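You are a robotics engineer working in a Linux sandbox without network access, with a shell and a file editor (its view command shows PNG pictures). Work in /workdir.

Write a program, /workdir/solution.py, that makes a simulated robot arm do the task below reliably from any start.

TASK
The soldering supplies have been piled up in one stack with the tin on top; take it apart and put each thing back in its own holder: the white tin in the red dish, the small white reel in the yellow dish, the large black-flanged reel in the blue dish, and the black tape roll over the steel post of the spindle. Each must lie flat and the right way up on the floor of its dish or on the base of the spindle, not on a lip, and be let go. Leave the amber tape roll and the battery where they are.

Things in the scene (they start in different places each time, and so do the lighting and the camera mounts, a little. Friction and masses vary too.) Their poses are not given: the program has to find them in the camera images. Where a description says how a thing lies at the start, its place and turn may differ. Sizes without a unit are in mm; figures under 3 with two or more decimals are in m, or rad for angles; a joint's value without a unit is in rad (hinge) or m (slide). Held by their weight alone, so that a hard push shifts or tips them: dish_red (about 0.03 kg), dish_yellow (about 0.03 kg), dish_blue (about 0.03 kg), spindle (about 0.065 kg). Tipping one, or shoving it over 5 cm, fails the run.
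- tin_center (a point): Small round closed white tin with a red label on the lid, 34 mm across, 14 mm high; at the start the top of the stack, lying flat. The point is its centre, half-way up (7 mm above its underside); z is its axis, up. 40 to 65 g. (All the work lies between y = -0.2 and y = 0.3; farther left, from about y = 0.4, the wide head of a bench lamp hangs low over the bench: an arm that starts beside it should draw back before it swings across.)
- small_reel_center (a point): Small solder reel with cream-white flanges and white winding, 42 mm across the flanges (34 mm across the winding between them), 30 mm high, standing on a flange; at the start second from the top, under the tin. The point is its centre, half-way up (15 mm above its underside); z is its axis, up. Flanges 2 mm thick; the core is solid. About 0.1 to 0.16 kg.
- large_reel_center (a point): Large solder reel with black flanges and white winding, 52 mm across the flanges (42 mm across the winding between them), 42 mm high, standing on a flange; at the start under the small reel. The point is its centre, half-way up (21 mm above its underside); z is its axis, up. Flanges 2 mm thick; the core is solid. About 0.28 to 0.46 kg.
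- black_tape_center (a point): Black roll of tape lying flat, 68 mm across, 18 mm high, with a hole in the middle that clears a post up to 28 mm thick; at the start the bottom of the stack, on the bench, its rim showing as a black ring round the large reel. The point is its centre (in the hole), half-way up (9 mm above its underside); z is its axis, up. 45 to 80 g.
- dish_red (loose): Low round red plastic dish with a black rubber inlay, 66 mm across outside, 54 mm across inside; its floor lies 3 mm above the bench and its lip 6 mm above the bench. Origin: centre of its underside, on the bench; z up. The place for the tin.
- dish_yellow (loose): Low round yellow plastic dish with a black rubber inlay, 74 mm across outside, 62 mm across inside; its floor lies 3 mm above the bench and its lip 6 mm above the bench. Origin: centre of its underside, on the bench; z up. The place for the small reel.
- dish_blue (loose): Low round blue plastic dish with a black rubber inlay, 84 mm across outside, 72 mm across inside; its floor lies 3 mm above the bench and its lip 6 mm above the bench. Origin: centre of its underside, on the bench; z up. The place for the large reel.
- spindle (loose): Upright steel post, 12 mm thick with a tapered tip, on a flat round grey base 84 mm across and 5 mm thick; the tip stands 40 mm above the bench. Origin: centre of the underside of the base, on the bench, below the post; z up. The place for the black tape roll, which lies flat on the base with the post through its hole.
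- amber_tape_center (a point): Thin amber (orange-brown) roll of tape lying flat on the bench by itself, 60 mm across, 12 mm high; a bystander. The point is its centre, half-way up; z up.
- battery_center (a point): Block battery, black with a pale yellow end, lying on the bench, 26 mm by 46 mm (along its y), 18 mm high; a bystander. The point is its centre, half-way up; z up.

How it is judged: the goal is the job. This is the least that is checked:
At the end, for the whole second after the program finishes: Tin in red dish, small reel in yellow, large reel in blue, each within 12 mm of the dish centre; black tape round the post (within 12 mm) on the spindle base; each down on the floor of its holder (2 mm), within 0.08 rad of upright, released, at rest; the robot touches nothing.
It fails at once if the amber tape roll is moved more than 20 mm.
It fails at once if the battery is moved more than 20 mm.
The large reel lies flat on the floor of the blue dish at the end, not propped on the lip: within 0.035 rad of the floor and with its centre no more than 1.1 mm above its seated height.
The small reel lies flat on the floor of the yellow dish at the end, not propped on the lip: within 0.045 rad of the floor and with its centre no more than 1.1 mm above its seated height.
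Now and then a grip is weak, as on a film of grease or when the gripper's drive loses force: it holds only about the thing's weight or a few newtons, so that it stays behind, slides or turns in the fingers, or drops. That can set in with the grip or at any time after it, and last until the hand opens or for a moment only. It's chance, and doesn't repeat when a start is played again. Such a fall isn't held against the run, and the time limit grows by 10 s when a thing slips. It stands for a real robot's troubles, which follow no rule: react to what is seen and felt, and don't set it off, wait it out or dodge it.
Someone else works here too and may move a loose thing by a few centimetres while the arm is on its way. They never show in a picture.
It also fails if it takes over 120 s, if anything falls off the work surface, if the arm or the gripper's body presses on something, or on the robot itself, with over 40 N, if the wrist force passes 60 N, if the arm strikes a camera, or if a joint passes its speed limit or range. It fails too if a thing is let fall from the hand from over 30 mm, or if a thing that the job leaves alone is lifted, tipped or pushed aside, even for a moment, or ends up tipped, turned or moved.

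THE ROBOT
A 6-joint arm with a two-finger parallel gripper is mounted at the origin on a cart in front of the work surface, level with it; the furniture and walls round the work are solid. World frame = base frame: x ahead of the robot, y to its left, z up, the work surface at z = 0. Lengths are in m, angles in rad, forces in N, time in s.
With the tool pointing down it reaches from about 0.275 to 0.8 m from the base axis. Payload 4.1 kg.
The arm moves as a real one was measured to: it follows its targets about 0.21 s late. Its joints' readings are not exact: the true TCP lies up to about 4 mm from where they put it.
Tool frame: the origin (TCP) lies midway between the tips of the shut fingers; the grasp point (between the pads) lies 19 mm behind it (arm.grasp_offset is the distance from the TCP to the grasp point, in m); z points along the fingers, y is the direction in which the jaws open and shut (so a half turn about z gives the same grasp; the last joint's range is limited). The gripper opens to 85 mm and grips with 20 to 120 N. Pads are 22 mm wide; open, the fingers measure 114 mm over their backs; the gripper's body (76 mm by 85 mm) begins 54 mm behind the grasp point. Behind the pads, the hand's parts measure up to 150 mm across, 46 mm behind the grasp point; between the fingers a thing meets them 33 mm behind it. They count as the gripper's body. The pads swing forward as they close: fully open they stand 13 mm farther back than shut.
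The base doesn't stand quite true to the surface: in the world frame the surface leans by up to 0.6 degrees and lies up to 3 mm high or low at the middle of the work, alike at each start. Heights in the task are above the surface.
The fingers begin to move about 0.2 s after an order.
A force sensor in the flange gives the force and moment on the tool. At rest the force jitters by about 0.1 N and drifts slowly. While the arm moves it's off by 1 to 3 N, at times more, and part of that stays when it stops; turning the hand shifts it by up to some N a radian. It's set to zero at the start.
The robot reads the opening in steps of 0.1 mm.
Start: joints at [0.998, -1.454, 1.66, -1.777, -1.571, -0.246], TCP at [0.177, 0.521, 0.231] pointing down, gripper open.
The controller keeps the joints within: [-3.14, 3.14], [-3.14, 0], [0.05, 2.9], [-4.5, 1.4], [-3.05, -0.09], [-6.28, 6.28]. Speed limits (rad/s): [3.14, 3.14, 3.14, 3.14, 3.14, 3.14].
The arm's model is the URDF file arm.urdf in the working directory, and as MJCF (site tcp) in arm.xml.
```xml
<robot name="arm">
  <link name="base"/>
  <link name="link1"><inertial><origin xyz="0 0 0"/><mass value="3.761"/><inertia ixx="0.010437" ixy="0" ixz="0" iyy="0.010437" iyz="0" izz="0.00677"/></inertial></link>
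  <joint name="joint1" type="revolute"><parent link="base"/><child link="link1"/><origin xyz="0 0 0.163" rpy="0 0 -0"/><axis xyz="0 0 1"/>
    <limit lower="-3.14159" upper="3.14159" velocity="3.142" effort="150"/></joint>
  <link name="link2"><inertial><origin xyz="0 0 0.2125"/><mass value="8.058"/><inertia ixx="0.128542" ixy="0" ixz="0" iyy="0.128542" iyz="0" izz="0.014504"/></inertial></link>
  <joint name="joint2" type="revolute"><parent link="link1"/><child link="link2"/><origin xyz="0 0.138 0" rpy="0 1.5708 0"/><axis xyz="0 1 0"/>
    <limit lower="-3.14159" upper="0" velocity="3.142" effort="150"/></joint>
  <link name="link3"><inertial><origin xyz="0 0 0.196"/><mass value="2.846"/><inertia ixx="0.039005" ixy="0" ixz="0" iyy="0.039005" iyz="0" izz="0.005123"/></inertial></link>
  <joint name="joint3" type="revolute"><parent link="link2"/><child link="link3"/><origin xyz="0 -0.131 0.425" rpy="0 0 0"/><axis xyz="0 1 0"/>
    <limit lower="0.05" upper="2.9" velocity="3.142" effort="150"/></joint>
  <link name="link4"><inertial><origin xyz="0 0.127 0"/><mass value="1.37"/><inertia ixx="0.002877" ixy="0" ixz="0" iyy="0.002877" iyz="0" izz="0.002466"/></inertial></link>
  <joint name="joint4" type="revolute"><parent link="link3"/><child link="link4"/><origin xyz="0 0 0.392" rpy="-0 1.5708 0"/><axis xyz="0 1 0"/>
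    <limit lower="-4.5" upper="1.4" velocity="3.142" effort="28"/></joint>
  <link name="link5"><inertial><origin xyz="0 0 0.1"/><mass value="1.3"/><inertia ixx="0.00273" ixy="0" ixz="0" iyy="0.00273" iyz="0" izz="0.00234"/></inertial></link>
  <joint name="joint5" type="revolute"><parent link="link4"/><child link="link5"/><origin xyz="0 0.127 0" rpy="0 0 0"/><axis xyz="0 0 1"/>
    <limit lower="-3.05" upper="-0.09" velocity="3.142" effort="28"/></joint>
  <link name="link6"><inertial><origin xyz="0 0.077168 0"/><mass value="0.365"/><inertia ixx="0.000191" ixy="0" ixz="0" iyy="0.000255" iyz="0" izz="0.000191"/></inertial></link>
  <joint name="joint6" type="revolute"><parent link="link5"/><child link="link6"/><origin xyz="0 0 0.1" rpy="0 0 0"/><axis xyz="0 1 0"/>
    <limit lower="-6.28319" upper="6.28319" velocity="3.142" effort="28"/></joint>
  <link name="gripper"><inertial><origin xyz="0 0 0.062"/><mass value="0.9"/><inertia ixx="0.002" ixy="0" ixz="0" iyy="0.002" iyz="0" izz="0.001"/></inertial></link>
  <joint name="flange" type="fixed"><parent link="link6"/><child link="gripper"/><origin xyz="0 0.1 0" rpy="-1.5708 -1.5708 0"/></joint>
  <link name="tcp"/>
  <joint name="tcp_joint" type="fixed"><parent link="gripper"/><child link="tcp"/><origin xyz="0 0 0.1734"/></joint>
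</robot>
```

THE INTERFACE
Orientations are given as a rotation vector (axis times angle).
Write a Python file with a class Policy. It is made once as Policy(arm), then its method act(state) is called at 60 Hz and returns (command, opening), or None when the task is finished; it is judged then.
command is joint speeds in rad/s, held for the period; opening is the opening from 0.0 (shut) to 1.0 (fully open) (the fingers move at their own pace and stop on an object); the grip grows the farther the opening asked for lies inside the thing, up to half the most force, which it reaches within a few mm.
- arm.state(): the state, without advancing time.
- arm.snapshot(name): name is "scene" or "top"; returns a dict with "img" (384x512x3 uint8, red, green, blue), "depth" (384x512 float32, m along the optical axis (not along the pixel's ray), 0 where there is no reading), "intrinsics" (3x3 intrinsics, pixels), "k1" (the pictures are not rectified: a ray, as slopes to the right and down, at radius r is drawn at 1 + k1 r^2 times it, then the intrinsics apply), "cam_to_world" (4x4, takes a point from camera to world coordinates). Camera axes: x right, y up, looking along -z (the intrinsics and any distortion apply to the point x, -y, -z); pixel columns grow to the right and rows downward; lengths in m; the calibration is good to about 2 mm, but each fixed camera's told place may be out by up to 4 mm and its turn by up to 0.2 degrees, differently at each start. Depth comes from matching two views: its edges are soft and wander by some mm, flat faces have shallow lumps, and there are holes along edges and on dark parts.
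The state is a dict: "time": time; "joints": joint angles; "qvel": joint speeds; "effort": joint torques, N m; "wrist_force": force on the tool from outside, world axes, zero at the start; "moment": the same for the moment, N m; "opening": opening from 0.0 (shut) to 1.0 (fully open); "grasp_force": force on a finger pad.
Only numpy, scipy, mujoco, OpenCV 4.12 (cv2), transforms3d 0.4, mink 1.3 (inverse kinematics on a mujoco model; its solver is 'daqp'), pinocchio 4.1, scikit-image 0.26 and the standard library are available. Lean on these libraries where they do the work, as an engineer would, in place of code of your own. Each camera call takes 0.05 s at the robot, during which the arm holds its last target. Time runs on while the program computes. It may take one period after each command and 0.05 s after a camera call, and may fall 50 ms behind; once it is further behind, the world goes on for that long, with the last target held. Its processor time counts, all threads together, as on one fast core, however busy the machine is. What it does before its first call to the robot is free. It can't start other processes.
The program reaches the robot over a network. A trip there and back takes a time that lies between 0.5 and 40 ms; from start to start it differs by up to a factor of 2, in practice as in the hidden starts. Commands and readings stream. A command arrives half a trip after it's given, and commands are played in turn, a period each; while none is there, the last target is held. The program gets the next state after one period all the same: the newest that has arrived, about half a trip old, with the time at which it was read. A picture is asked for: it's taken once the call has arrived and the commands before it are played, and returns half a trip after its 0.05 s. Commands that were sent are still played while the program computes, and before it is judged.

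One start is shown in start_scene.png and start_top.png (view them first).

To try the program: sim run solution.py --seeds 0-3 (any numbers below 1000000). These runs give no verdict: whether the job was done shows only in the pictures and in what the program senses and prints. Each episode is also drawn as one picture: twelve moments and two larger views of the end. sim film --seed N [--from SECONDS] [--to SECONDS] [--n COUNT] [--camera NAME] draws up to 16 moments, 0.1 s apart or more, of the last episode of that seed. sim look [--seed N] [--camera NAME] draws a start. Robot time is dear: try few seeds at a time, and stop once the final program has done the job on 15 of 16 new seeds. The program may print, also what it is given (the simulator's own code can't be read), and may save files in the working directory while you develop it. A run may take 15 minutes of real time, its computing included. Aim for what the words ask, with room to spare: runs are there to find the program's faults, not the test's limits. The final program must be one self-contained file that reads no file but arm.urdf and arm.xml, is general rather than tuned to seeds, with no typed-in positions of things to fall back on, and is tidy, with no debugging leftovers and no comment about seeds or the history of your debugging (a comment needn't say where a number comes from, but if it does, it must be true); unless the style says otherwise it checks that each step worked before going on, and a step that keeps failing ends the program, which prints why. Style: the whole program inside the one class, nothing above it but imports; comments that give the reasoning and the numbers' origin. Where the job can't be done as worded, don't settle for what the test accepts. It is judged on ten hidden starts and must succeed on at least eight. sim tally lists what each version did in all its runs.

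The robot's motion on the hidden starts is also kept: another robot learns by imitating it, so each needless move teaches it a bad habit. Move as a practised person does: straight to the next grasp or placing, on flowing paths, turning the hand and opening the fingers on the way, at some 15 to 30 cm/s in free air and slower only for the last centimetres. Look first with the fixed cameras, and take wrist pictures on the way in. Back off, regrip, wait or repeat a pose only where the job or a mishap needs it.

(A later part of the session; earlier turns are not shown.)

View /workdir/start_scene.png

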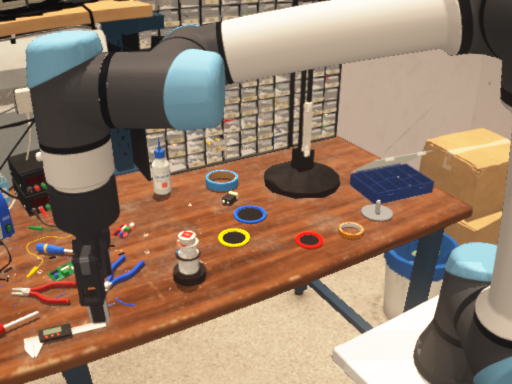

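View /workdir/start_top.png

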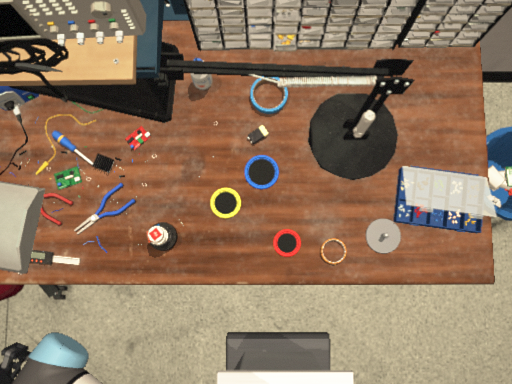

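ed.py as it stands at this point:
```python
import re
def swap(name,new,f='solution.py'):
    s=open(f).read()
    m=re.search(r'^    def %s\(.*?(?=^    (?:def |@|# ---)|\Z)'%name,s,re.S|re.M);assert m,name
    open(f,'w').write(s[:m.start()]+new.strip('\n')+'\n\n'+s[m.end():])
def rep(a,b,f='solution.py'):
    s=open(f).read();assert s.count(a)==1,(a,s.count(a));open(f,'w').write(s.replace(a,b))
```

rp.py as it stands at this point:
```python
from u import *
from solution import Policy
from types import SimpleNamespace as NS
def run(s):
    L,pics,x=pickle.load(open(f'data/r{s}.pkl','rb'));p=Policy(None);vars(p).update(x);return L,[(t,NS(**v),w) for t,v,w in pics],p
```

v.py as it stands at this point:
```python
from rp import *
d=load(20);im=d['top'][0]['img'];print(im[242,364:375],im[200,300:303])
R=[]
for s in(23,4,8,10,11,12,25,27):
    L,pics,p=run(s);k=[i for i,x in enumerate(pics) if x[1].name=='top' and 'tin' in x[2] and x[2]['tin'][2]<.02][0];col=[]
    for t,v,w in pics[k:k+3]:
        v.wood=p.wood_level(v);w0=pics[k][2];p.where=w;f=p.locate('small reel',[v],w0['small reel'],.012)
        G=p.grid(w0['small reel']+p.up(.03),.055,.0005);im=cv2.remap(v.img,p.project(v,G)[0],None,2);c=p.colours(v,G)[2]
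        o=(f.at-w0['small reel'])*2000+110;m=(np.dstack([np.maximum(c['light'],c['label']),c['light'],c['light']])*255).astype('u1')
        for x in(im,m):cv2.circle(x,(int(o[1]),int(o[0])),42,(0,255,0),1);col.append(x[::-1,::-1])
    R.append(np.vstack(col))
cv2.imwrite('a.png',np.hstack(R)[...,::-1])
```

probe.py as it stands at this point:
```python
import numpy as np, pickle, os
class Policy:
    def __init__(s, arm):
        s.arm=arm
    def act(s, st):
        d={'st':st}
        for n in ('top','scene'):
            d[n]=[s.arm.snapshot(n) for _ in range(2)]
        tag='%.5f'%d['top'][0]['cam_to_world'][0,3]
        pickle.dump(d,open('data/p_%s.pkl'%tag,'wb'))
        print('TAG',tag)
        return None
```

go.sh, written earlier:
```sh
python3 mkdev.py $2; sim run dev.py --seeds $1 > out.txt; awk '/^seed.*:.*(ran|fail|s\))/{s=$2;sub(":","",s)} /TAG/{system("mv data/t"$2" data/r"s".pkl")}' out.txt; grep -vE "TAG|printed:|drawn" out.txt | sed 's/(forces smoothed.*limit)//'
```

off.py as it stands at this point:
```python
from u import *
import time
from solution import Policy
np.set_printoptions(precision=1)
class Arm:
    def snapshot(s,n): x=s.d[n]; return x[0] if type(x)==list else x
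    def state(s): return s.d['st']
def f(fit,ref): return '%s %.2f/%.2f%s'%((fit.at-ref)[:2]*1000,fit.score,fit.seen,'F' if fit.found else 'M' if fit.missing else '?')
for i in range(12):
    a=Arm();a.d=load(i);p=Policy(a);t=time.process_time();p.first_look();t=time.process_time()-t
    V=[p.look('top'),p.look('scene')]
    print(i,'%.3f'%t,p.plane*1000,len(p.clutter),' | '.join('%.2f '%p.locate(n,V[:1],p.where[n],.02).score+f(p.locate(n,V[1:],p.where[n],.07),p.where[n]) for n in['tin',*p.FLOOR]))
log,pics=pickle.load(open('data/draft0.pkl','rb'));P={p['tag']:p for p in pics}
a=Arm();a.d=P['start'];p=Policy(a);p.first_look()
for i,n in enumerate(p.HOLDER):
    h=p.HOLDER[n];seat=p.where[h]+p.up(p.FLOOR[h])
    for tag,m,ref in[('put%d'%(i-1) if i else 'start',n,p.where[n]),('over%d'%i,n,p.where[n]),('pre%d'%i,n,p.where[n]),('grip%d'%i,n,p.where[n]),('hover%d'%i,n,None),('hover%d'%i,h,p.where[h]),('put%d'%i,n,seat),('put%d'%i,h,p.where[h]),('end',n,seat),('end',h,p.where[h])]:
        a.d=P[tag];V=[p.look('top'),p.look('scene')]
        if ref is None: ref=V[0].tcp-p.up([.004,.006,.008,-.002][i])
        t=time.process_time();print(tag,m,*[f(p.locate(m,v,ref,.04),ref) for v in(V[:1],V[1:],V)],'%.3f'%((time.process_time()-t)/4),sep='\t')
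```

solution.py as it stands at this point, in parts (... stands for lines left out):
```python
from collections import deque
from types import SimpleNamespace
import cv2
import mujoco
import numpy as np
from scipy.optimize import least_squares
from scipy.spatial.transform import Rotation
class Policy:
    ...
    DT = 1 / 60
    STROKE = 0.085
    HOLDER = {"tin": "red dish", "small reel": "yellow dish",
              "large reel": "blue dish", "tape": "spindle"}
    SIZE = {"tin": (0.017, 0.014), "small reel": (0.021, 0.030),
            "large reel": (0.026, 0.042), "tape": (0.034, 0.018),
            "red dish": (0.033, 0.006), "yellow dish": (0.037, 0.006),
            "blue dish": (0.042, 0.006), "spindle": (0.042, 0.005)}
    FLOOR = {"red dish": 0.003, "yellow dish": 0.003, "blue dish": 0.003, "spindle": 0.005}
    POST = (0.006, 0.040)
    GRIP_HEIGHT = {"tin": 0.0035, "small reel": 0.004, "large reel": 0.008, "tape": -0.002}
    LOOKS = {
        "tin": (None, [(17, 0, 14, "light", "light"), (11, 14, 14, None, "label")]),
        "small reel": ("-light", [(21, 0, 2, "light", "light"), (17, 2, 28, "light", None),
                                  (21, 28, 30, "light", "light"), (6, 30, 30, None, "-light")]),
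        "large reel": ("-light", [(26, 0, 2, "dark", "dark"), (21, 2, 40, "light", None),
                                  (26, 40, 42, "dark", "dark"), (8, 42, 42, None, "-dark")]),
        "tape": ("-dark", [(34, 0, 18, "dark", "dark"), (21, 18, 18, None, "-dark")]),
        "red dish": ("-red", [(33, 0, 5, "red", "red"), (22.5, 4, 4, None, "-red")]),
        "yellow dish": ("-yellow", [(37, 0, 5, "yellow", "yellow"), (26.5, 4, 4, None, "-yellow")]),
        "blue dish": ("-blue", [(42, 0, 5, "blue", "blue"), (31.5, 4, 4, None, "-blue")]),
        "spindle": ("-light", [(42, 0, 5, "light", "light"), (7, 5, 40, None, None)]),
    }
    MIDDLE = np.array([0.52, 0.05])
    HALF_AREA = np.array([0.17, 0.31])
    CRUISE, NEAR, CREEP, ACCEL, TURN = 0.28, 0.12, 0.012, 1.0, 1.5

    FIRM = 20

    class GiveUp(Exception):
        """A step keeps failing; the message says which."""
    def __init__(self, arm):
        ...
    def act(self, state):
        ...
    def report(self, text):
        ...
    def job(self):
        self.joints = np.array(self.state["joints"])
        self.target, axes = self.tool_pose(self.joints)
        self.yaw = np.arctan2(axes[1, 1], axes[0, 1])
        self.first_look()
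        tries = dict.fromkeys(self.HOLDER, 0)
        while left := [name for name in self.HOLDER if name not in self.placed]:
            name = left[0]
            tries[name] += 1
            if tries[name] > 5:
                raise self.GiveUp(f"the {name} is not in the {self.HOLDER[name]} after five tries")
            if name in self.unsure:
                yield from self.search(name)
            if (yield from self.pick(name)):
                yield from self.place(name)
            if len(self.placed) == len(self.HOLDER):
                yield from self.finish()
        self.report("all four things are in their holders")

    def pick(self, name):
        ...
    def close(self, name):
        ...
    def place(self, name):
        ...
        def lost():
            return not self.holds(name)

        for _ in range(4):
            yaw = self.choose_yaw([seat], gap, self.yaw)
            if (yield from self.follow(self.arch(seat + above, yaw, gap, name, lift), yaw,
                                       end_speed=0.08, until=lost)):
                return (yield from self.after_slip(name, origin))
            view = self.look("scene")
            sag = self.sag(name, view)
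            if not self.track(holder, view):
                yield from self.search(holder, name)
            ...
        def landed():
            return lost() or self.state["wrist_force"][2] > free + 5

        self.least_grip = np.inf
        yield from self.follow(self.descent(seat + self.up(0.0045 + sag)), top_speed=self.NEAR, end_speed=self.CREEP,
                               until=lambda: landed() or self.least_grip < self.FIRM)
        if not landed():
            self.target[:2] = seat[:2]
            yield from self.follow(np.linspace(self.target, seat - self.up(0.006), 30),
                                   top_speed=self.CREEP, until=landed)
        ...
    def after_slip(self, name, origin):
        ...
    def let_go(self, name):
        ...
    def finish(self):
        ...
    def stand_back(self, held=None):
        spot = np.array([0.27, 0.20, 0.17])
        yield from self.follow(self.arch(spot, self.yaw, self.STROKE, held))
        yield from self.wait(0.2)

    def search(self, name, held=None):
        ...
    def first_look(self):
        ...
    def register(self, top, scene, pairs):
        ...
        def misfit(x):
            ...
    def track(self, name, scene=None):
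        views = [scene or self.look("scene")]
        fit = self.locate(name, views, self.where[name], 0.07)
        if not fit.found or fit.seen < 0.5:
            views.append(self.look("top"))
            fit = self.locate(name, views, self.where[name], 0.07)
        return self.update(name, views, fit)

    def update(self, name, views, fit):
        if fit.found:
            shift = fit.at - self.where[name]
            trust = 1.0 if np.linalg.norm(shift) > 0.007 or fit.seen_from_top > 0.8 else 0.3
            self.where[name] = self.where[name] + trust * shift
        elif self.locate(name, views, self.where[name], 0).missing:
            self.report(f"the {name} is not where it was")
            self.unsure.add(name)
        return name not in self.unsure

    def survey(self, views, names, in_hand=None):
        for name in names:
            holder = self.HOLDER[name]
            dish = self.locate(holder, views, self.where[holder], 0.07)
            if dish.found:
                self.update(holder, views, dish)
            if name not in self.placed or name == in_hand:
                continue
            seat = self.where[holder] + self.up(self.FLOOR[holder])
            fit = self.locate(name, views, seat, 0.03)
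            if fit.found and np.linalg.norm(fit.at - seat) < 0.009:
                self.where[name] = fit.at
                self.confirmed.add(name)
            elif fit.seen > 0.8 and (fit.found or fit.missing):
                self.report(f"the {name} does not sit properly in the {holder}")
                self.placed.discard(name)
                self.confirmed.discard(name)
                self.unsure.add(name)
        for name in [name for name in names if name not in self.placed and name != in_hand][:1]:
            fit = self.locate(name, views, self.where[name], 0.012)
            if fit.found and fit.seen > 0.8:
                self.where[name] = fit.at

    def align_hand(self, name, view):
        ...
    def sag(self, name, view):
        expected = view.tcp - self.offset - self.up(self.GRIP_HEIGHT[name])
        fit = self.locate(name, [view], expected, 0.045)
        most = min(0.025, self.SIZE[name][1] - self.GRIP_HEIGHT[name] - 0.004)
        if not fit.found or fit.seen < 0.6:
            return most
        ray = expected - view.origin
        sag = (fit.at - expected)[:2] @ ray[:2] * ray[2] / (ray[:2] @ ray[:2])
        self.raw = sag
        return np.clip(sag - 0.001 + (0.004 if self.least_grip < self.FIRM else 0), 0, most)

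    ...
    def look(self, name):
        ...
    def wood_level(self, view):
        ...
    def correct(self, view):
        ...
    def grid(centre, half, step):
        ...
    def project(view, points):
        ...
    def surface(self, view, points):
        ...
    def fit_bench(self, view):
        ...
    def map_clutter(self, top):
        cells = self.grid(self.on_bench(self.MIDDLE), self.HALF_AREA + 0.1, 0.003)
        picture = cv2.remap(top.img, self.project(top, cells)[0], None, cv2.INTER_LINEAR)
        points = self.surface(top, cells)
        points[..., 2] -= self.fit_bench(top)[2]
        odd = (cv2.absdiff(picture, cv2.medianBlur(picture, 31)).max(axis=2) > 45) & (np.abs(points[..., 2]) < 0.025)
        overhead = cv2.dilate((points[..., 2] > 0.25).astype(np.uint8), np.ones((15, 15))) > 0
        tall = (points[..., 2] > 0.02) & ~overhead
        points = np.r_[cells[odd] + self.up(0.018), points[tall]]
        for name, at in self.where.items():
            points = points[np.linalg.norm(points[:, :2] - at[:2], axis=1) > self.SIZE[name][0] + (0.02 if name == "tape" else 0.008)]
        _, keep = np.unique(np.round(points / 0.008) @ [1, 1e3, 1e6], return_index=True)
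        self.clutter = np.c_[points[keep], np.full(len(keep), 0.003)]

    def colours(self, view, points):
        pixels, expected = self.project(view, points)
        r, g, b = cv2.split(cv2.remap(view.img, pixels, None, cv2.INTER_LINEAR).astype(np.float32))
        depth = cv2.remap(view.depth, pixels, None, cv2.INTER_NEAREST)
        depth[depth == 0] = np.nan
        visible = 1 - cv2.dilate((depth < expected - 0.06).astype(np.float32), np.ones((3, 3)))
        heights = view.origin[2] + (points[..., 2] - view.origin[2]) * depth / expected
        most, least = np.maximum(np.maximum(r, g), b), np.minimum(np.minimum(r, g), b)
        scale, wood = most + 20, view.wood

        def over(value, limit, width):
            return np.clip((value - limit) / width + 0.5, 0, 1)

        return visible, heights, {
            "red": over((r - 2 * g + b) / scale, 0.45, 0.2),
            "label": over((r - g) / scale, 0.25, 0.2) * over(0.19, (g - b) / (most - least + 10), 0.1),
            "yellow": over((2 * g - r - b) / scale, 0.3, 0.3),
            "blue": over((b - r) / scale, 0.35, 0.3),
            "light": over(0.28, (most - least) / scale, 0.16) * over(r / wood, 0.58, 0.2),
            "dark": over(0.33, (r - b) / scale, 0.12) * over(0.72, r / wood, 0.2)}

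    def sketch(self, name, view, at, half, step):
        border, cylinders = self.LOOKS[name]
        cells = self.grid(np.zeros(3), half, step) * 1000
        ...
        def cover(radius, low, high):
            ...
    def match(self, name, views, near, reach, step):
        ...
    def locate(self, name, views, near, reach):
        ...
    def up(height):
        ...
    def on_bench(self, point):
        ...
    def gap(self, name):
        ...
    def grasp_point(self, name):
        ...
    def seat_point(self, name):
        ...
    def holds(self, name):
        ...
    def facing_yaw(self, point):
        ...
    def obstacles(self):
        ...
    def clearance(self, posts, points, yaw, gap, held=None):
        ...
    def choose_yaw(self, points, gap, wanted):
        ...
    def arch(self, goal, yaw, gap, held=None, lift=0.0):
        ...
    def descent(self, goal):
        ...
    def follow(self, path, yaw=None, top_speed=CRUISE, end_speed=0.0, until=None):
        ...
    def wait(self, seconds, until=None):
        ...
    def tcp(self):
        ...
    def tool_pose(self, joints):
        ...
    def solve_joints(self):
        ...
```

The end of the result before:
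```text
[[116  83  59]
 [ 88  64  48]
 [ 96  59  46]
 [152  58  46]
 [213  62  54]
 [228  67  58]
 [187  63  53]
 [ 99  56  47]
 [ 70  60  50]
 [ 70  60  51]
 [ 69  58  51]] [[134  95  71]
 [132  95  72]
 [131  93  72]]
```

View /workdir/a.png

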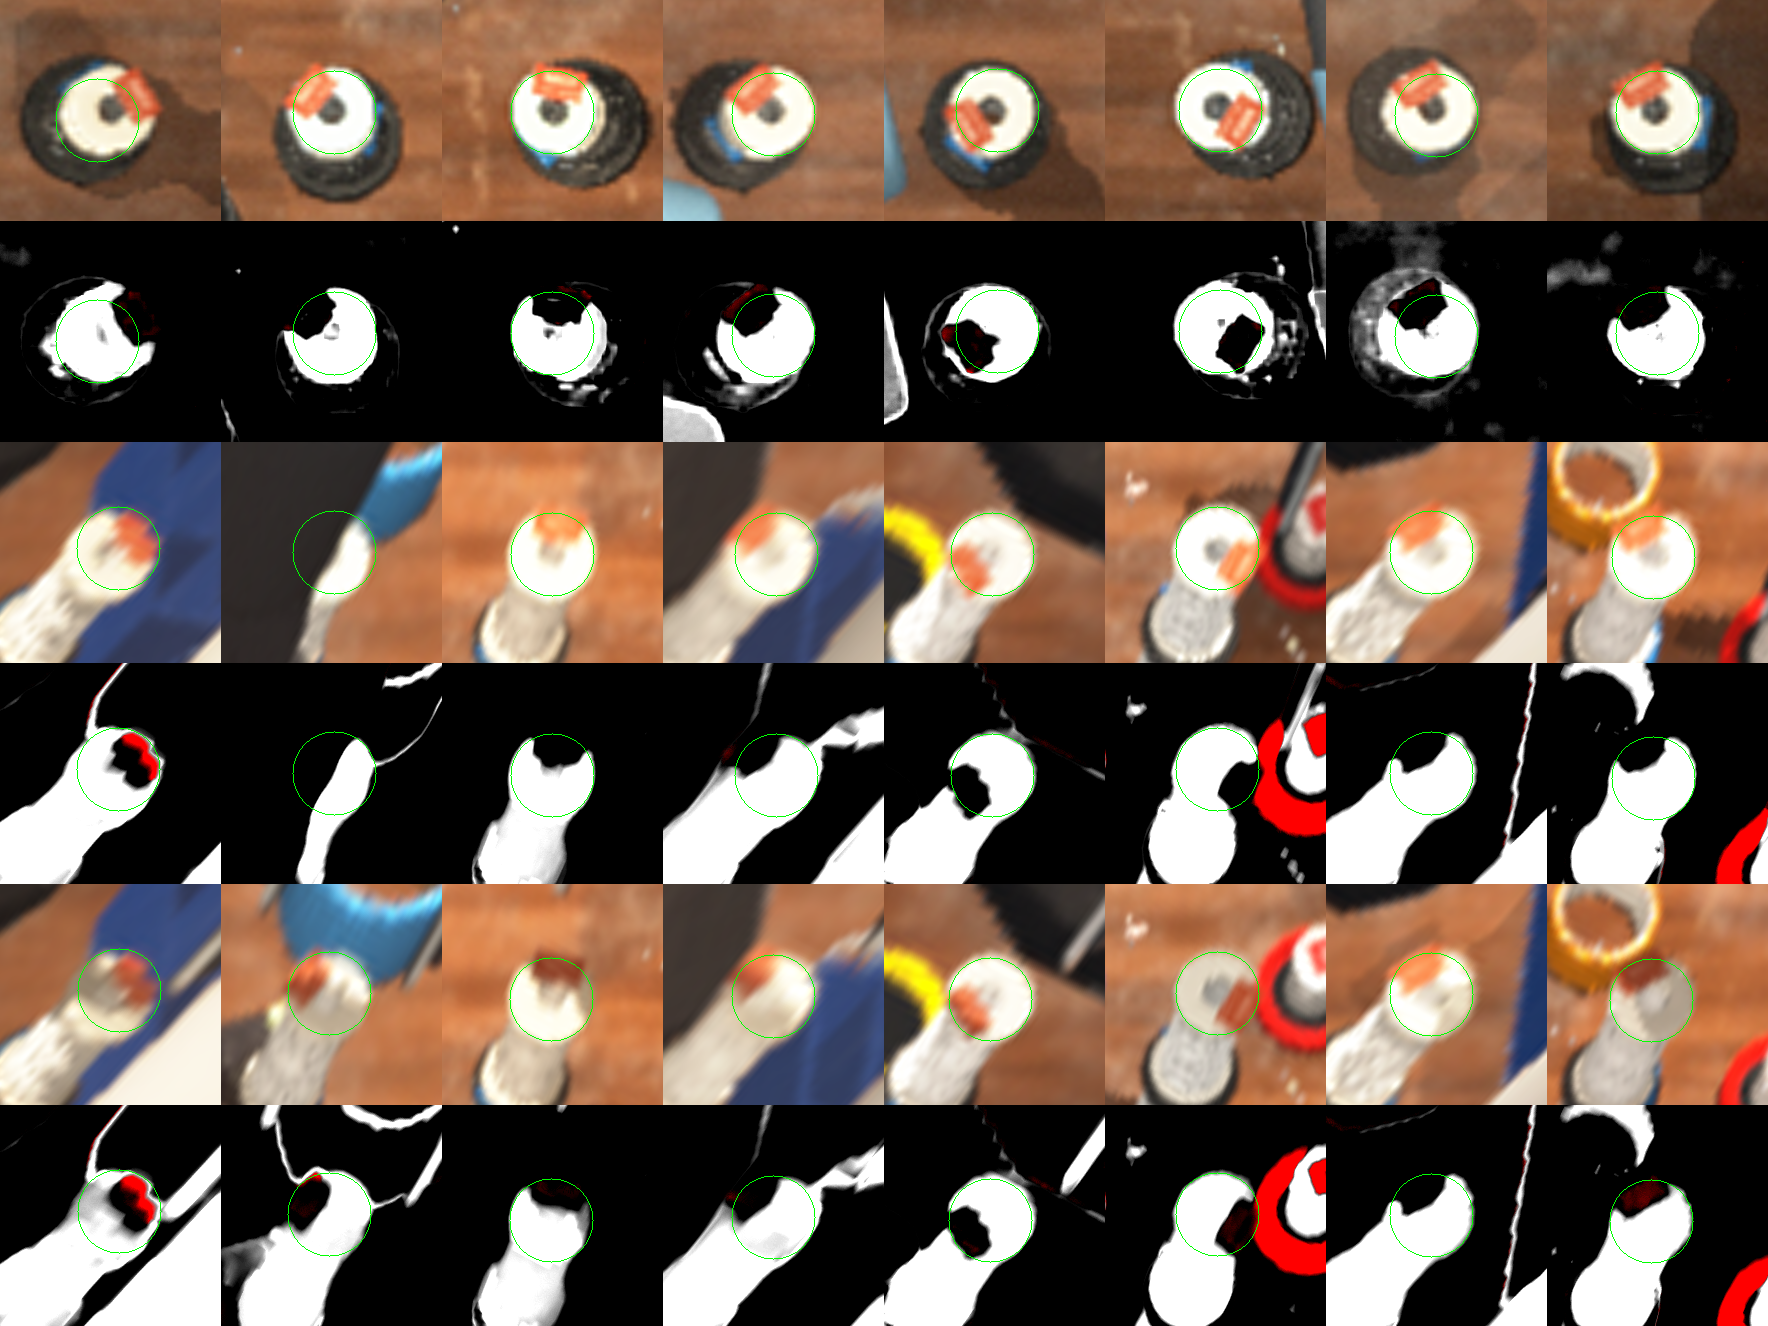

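```bash
cd /workdir; cat > e4.py <<'E'
from ed import *
rep('''("-light", [(21, 0, 2, "light", "light"), (17, 2, 28, "light", None),
                                  (21, 28, 30, "light", "light"), (6, 30, 30, None, "-light")])''','''("-cream", [(21, 0, 2, "cream", "cream"), (17, 2, 28, "cream", None),
                                  (21, 28, 30, "cream", "cream"), (7, 30, 30, None, "-cream")])''')
rep("        return visible, heights, {\n","        colours = {\n")
rep('''over(0.72, r / wood, 0.2)}
''','''over(0.72, r / wood, 0.2)}
        cream = colours["light"] * (over(r / wood, 0.95, 0.25) if view.name == "top" else 1)
        orange = over(r / wood, 1.3, 0.15) * over(0.05, (2 * g - r - b) / scale, 0.1) * (1 - colours["red"])
        return visible, heights, {**colours, "cream": np.maximum(cream, orange)}
''')
rep("np.array([0.17, 0.31])","np.array([0.18, 0.39])")
rep("self.HALF_AREA + 0.1, 0.003","self.HALF_AREA + 0.06, 0.003")
rep("        if not fit.found or fit.seen < 0.6:\n            return most","        if not fit.found or fit.seen < 0.6:\n            return most if self.least_grip < self.FIRM else 0.003")
rep('''seat - self.up(0.006), 30),
                                   top_speed=self.CREEP, until=landed)''','''seat - self.up(0.006), 30),
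                                   top_speed=self.CREEP, until=landed)''')
rep('''            return lost() or self.state["wrist_force"][2] > free + 5''','''            weak = self.state["grasp_force"] < self.FIRM
            return lost() or self.state["wrist_force"][2] > free + 5 or weak and self.tcp()[2] < seat[2] + 0.001''')
rep("np.array([0.27, 0.20, 0.17])","np.array([0.28, 0.20, 0.29])")
swap('update','''
    def update(self, name, views, fit):
        if fit.found:
            shift = fit.at - self.where[name]
            trust = 1.0 if np.linalg.norm(shift) > 0.009 or fit.seen_from_top > 0.8 else 0.3
            self.where[name] = self.where[name] + trust * shift
        elif self.locate(name, views, self.where[name], 0).missing:
            self.report(f"the {name} is not where it was")
            self.unsure.add(name)
        return name not in self.unsure
''')
rep('''            if fit.found and fit.seen > 0.8:
                self.where[name] = fit.at
''','''            if fit.found and fit.seen > 0.8:
                self.update(name, views, fit)
''')
rep("            if name in self.unsure:\n                yield from self.search(name)","            if self.unsure:\n                yield from self.search()")
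rep("self.search(holder, name)","self.search(name)")
swap('search','''
    def search(self, held=None):
        yield from self.stand_back(held)
        for _ in range(3):
            views = [self.look("top"), self.look("scene")]
            self.survey(views, self.HOLDER, in_hand=held)
            for name in sorted(self.unsure):
                self.find_anywhere(name, views)
            if not self.unsure:
                return
            yield from self.wait(0.5)
        raise self.GiveUp(f"the {min(self.unsure)} is nowhere to be seen lying flat, right way up")

    def find_anywhere(self, name, views):
        fits = [self.locate(name, views, self.on_bench(self.MIDDLE), self.HALF_AREA + 0.05)]
        if name in self.HOLDER:
            fits += [self.locate(name, views, at + self.up(self.FLOOR.get(other, self.SIZE[other][1])), 0.024)
                     for other, at in self.where.items() if other != name]
        best = max(fits, key=lambda fit: fit.found * fit.score)
        if best.found:
            self.where[name] = best.at
            self.unsure.discard(name)
''')
E
python3 e4.py; cat > v.py <<'E'
from rp import *
np.set_printoptions(precision=1)
A=[]
for s in[*range(4,14),21,22,23,25,26,27,29]:
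    L,pics,p=run(s);k=[i for i,x in enumerate(pics) if x[1].name=='top' and 'tin' in x[2] and x[2]['tin'][2]<.02][0];o=[]
    A+=list(pics[2][2].values())
    for j in(k,k+1,k+2,-2,-1):
        t,v,w=pics[j];v.wood=p.wood_level(v);ref=pics[k][2]['small reel'] if j>0 else w['yellow dish']+p.up(.003);p.where=w;f=p.locate('small reel',[v],ref,.07);o.append('%s %.2f/%.2f%s'%((f.at-ref)[:2]*1000,f.score,f.seen,'F'*f.found))
    print(s,*o,sep='\t')
print(np.min(A,0)*1000,np.max(A,0)*1000)
for i in(0,3,7):
    P=cloud(load(i)['top'][0]).reshape(-1,3);k=(P[:,2]>.38)&(P[:,0]>.33)&(P[:,0]<.6)&(P[:,1]>.3);print(np.percentile(P[k],[.5,99.5],axis=0)*1000)
E
python3 v.py;  bash go.sh 20; bash go.sh 23;  bash go.sh 30-43 | grep -v " yaw"
```

```text
4	[1. 0.] 0.92/0.99F	[ 1. -1.] 0.28/0.42F	[1. 1.] 0.73/0.93F	[ 1. -1.] 0.92/1.00F	[1. 0.] 0.72/0.86F
5	[-1. -1.] 0.91/1.00F	[-3.  0.] 0.79/0.99F	[-3.  0.] 0.74/0.96F	[ 3. -2.] 0.92/1.00F	[0. 0.] 0.24/0.27F
6	[0. 0.] 0.00/0.00	[1. 1.] 0.80/1.00F	[1. 0.] 0.72/0.98F	[-1. -3.] 0.92/1.00F	[-2. -2.] 0.82/0.99F
7	[-1.  1.] 0.91/1.00F	[-4.  3.] 0.82/0.97F	[-3.  2.] 0.76/0.98F	[0. 0.] 0.91/1.00F	[-2.  1.] 0.87/0.99F
8	[0. 0.] 0.91/0.99F	[0. 0.] 0.79/0.99F	[-2.  1.] 0.71/0.92F	[ 2. -1.] 0.90/1.00F	[0. 0.] 0.62/0.74F
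9	[3. 0.] 0.89/0.99F	[0. 0.] 0.80/1.00F	[0. 0.] 0.80/1.00F	[ 2. -1.] 0.90/1.00F	[0. 0.] 0.83/0.99F
10	[0. 0.] 0.89/1.00F	[0. 0.] 0.76/0.99F	[0. 0.] 0.72/0.94F	[2. 0.] 0.91/1.00F	[2. 0.] 0.86/1.00F
11	[0. 1.] 0.89/1.00F	[0. 0.] 0.82/0.99F	[-1.  1.] 0.81/0.99F	[ 0. -1.] 0.90/1.00F	[-2.  1.] 0.64/0.69F
12	[ 2. -1.] 0.91/1.00F	[ 2. -1.] 0.83/1.00F	[ 1. -1.] 0.74/0.92F	[ 0. -2.] 0.91/1.00F	[-2. -1.] 0.84/0.97F
13	[ 0. -2.] 0.83/1.00F	[ 0. -1.] 0.82/1.00F	[-2.  0.] 0.75/0.98F	[ 0. -1.] 0.87/1.00F	[-2.  0.] 0.86/1.00F
21	[7. 7.] 0.08/0.13	[1. 1.] 0.77/0.96F	[0. 1.] 0.80/0.96F	[2. 0.] 0.90/1.00F	[3. 0.] 0.86/0.99F
22	[1. 0.] 0.91/1.00F	[0. 0.] -0.01/0.01	[-1.  0.] 0.70/0.97F	[ 1. -1.] 0.93/1.00F	[0. 0.] 0.87/1.00F
23	[0. 0.] 0.83/1.00F	[0. 0.] 0.73/0.99F	[ 2. -4.] 0.70/0.97F	[-1.  1.] 0.89/1.00F	[0. 0.] 0.83/1.00F
25	[1. 1.] 0.88/1.00F	[0. 3.] 0.83/1.00F	[0. 3.] 0.84/0.99F	[1. 0.] 0.88/1.00F	[0. 0.] 0.86/1.00F
26	[2. 0.] 0.87/1.00F	[0. 0.] 0.83/1.00F	[-2.  1.] 0.82/0.96F	[ 1. -1.] 0.89/1.00F	[0. 0.] 0.84/1.00F
27	[1. 1.] 0.87/1.00F	[-1.  2.] 0.87/0.99F	[-2.  3.] 0.75/0.88F	[ 2. -1.] 0.89/1.00F	[1. 0.] 0.86/1.00F
29	[0. 1.] 0.85/1.00F	[0. 1.] 0.79/0.99F	[-2.  2.] 0.70/0.92F	[ 3. -1.] 0.90/1.00F	[1. 1.] 0.19/0.20F
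[ 409. -245.   -3.] [656.  343.   90.7]
[[390.6 415.2 435.8]
 [523.1 482.5 514.9]]
[[386.3 407.2 424.3]
 [517.9 474.  521. ]]
[[386.2 413.6 430. ]
 [510.  445.8 519.9]]
seed 20: ran (29.17 s, 0.14 s of it while the program computed)
  peaks : {'wrist_N': 20.87, 'joint_speed': 0.51}; upsets: ['dish_red was moved 26 mm at 3.2 s']
    25.7 s: all four things are in their holders
    
      3.8 tin w31.1 yaw0 off[1.7 2.2 0. ] sag nan/3.0 grip59 
      9.2 small reel w37.6 yaw0 off[1.7 2.2 0. ] sag -0.2/0.0 grip59 
      14.3 large reel w47.5 yaw0 off[2.1 2.8 0. ] sag 1.2/0.2 grip59 
      19.1 tape w65.0 yaw40 off[2.1 2.8 0. ] sag 1.0/0.0 grip66
    touches [ 1.  -0.2  1.6  7. ]
    FINAL [ 0. -1.] [0. 1.] [0. 1.] [ 0. -1.]
1 run
seed 23: ran (31.16 s, 0.14 s of it while the program computed)
  peaks : {'wrist_N': 20.71, 'joint_speed': 0.53}; upsets: ['dish_red was moved 27 mm at 1.8 s']
    4.7 s: the tin slipped out of the fingers
    27.4 s: all four things are in their holders
    
      4.2 tin w31.1 yaw0 off[1.5 1.5 0. ] 
      6.5 tin w31.5 yaw-0 off[1.2 1.3 0. ] sag -0.3/0.0 grip59 
      12.3 small reel w38.1 yaw-10 off[1.2 1.3 0. ] sag 0.2/0.0 grip59 
      18.2 large reel w47.7 yaw0 off[0.7 0.8 0. ] sag -1.3/0.0 grip59 
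      24.3 tape w65.1 yaw-20 off[0.7 0.8 0. ] sag -0.4/0.0 grip62
    touches [ 0.6 -0.4 -0.2  0.6]
    FINAL [2. 2.] [1. 0.] [1. 1.] [ 1. -1.]
1 run
seed 30: ran (26.07 s, 0.19 s of it while the program computed)
  peaks : {'wrist_N': 21.32, 'joint_speed': 0.52}
    22.2 s: all four things are in their holders
    
    touches [0.3 1.8 1.2 0.9]
    FINAL [-1.  1.] [0. 1.] [0. 0.] [-1.  1.]
seed 31: stopped at 0.14 s: the program stopped with an error, or used up its computing time (0.14 s)
  peaks : {'wrist_N': 0.02, 'joint_speed': 0.0}
    Traceback (most recent call last):
      File "/workdir/dev.py", line 711, in act
        r=super().act(st)
      File "/workdir/dev.py", line 69, in act
        next(self.steps)
        ~~~~^^^^^^^^^^^^
      File "/workdir/dev.py", line 705, in job
        yield from s.stand_back()
      File "/workdir/dev.py", line 239, in stand_back
        yield from self.follow(self.arch(spot, self.yaw, self.STROKE, held))
                               ~~~~~~~~~^^^^^^^^^^^^^^^^^^^^^^^^^^^^^^^^^^^
      File "/workdir/dev.py", line 603, in arch
        start, posts = self.target, self.obstacles()
                                    ~~~~~~~~~~~~~~^^
      File "/workdir/dev.py", line 577, in obstacles
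        return np.r_[posts, self.clutter] + np.r_[self.offset, 0]
                            ^^^^^^^^^^^^
    AttributeError: 'Policy' object has no attribute 'clutter'
    GIVEUP the top camera does not show the yellow dish
    
    touches []
seed 32: ran (27.28 s, 0.19 s of it while the program computed)
  peaks : {'wrist_N': 27.73, 'joint_speed': 0.47}
    23.8 s: all four things are in their holders
    
    touches [0.9 0.7 8.1 1.3]
    FINAL [1. 0.] [-1. -1.] [ 0. -2.] [1. 0.]
seed 33: ran (26.98 s, 0.23 s of it while the program computed)
  peaks : {'wrist_N': 20.26, 'joint_speed': 0.57}; upsets: ['dish_red was moved 18 mm at 4.1 s']
    4.7 s: the red dish has moved
    23.2 s: all four things are in their holders
    
    touches [0.2 0.8 0.9 0.2]
    FINAL [ 0. -1.] [ 0. -2.] [ 0. -1.] [0. 0.]
seed 34: ran (25.44 s, 0.17 s of it while the program computed)
  peaks : {'wrist_N': 25.2, 'joint_speed': 0.48}
    21.7 s: all four things are in their holders
    
    touches [0.8 2.6 1.4 1.7]
    FINAL [0. 0.] [1. 0.] [0. 0.] [0. 0.]
seed 35: ran (24.01 s, 0.14 s of it while the program computed)
  peaks : {'wrist_N': 17.69, 'joint_speed': 0.5}; upsets: ['dish_red was moved 22 mm at 2.1 s']
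    20.3 s: all four things are in their holders
    
    touches [ 0.7 -0.1  1.   0.5]
    FINAL [0. 0.] [0. 1.] [-1.  2.] [0. 0.]
seed 36: ran (25.1 s, 0.17 s of it while the program computed)
  peaks : {'wrist_N': 23.54, 'joint_speed': 0.46}
    21.5 s: all four things are in their holders
    
    touches [1.9 1.2 2.  1.5]
    FINAL [1. 0.] [ 0. -1.] [3. 0.] [0. 0.]
seed 37: ran (31.63 s, 0.19 s of it while the program computed)
  peaks : {'wrist_N': 21.56, 'joint_speed': 0.55}
    27.9 s: all four things are in their holders
    
    touches [0.9 1.  1.3 0.6]
    FINAL [1. 3.] [3. 3.] [2. 4.] [4. 3.]
seed 38: ran (24.82 s, 0.19 s of it while the program computed)
  peaks : {'wrist_N': 26.28, 'joint_speed': 0.49}; upsets: ['dish_red was moved 34 mm at 2.3 s']
    21.4 s: all four things are in their holders
    
    touches [1.4 0.7 0.4 2. ]
    FINAL [0. 1.] [0. 0.] [-1.  1.] [ 1. -1.]
seed 39: ran (27.77 s, 0.14 s of it while the program computed)
  peaks : {'wrist_N': 19.32, 'joint_speed': 0.49}
    24.0 s: all four things are in their holders
    
    touches [0.9 1.7 2.7 1.3]
    FINAL [0. 1.] [0. 0.] [1. 1.] [0. 0.]
seed 40: ran (25.07 s, 0.2 s of it while the program computed)
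  peaks : {'wrist_N': 22.0, 'joint_speed': 0.45}
    21.2 s: all four things are in their holders
    
    touches [0.1 0.5 0.4 0.9]
    FINAL [1. 1.] [0. 1.] [0. 2.] [-1.  1.]
seed 41: ran (26.32 s, 0.21 s of it while the program computed)
  peaks : {'wrist_N': 18.54, 'joint_speed': 0.56}; upsets: ['dish_red was moved 15 mm at 2.0 s']
    22.9 s: all four things are in their holders
    
    touches [0.8 0.6 1.3 1. ]
    FINAL [0. 0.] [0. 2.] [-1. -1.] [1. 1.]
seed 42: ran (27.37 s, 0.13 s of it while the program computed)
  peaks : {'wrist_N': 28.48, 'joint_speed': 0.52}
    23.5 s: all four things are in their holders
    
    touches [1.5 1.3 1.6 1. ]
    FINAL [2. 0.] [1. 2.] [1. 2.] [0. 1.]
seed 43: ran (33.75 s, 0.28 s of it while the program computed)
  peaks : {'wrist_N': 24.13, 'joint_speed': 0.53}
    15.3 s: the large reel slipped out of the fingers
    30.5 s: all four things are in their holders
    
    touches [-0.7  0.5 -0.3 -0.1]
    FINAL [0. 3.] [1. 1.] [0. 1.] [0. 3.]
14 run
```

```bash
cd /workdir; grep -A9 "^seed 37:" out.txt; sim run probe.py --seeds 31 | grep TAG | awk '{system("mv data/p_"$NF".pkl data/s31.pkl")}'; cat > v.py <<'E'
from rp import *
class Arm:
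    def snapshot(s,n): return s.d[n][0]
    def state(s): return s.d['st']
a=Arm();a.d=load(31);p=Policy(a);v=p.look('top');u=p.look('scene')
for V in([v],[u]):print(p.locate('yellow dish',V,p.on_bench(p.MIDDLE),p.HALF_AREA))
cv2.imwrite('a.png',cv2.resize(np.hstack([v.img,u.img])[...,::-1],None,fx=1.7,fy=1.7))
E
python3 v.py
```

View /workdir/a.png

```text
seed 37: ran (31.63 s, 0.19 s of it while the program computed)
  peaks (forces smoothed over 0.04 s; joint_speed as a share of its limit): {'wrist_N': 21.56, 'joint_speed': 0.55}
  printed:
    27.9 s: all four things are in their holders
    
      4.5 tin w31.5 yaw0 off[0. 0. 0.] sag -0.6/2.4 grip10 
      12.9 small reel w38.1 yaw-0 off[0. 0. 0.] sag 1.1/0.1 grip58 
      17.9 large reel w47.7 yaw0 off[0. 0. 0.] sag 0.4/0.0 grip59 
      24.2 tape w65.0 yaw-30 off[0. 0. 0.] sag -1.4/0.0 grip61
    touches [0.9 1.  1.3 0.6]
namespace(at=array([0.52, 0.05, 0.  ]), score=2.7105053706292436e-22, seen=0.994506299495697, seen_from_top=0.994506299495697, found=False, missing=True)
namespace(at=array([0.52, 0.05, 0.  ]), score=0.0, seen=0.998192310333252, seen_from_top=0, found=False, missing=True)
```

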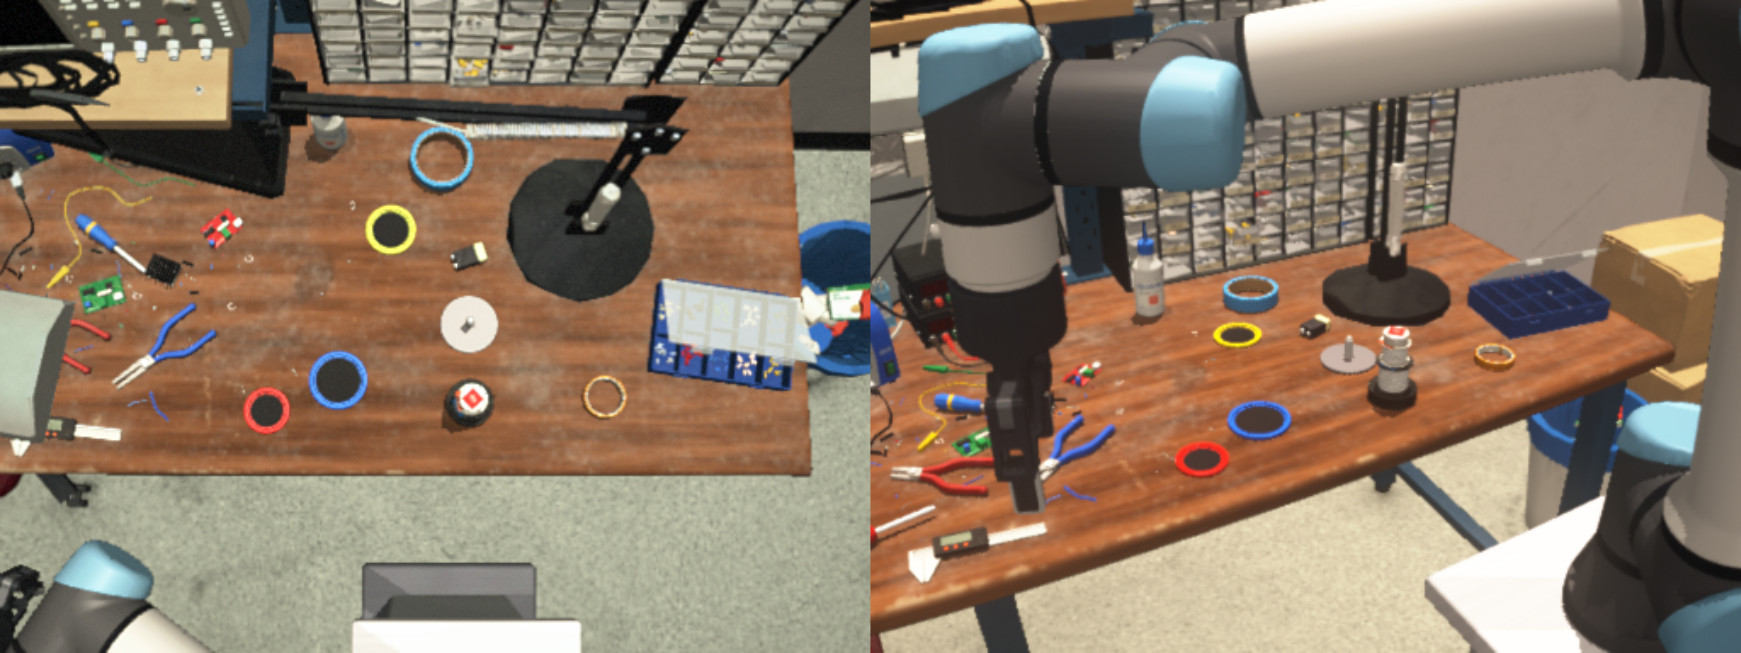

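```bash
cd /workdir; cat > v.py <<'E'
from rp import *
np.set_printoptions(precision=0)
def cl(v):
    T=np.eye(4);T[:3,:3]=v.axes;T[:3,3]=v.origin;return cloud(dict(intrinsics=v.k,k1=v.k1,cam_to_world=T,depth=v.depth))
L,pics,p=run(20)
P=cl(pics[0][1]).reshape(-1,3)
for y in np.arange(-.2,.4,.05):
    k=(abs(P[:,1]-y)<.02)&(P[:,2]>.3)&(P[:,0]>.6)&(P[:,0]<.8);print(round(y,2),np.percentile(P[k][:,[0,2]],[3,50,97],axis=0).T.ravel()*1000 if k.any() else'')
out=[]
for t0 in(6.5,11.8):
    v=min([x for x in pics if x[1].name=='scene'],key=lambda x:abs(x[0]-t0))[1];im=cv2.resize(v.img[:230],None,fx=3,fy=3,interpolation=2);print(v.tcp*1000)
    pts=[(.725,y,z) for y in(-.1,0,.1,.2,.28) for z in(.36,.38,.4,.42,.44)]+[(*v.tcp[:2],v.tcp[2]+z) for z in(.30,.32,.34)]+[(.39,.41,z) for z in(.38,.4,.42,.44)]+[(v.tcp[0]+.5*r,v.tcp[1]+.86*r,v.tcp[2]+.3) for r in(.04,.05)]
    for q in pts:
        a=(p.project(v,np.float32([[q]]))[0][0,0]*3+1).astype(int);cv2.circle(im,a,3,(0,255,0),-1)
    out.append(im)
cv2.imwrite('a.png',np.vstack(out)[...,::-1])
E
python3 v.py
```

View /workdir/a.png

```text
-0.2 [686. 720. 729. 326. 435. 464.]
-0.15 [691. 704. 729. 366. 454. 466.]
-0.1 [699. 708. 719. 432. 449. 456.]
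-0.05 [709. 717. 731. 351. 439. 451.]
-0.0 [710. 719. 730. 396. 427. 447.]
0.05 [724. 729. 757. 344. 428. 443.]
0.1 [732. 736. 746. 400. 432. 439.]
0.15 [730. 733. 746. 399. 424. 434.]
0.2 [708. 737. 773. 379. 427. 486.]
0.25 [687. 739. 778. 314. 517. 659.]
0.3 [682. 728. 744. 332. 524. 663.]
0.35 [683. 733. 743. 354. 545. 671.]
0.4 [681. 723. 739. 374. 543. 674.]
[ 416. -249.   10.]
[673.  47.   9.]
```

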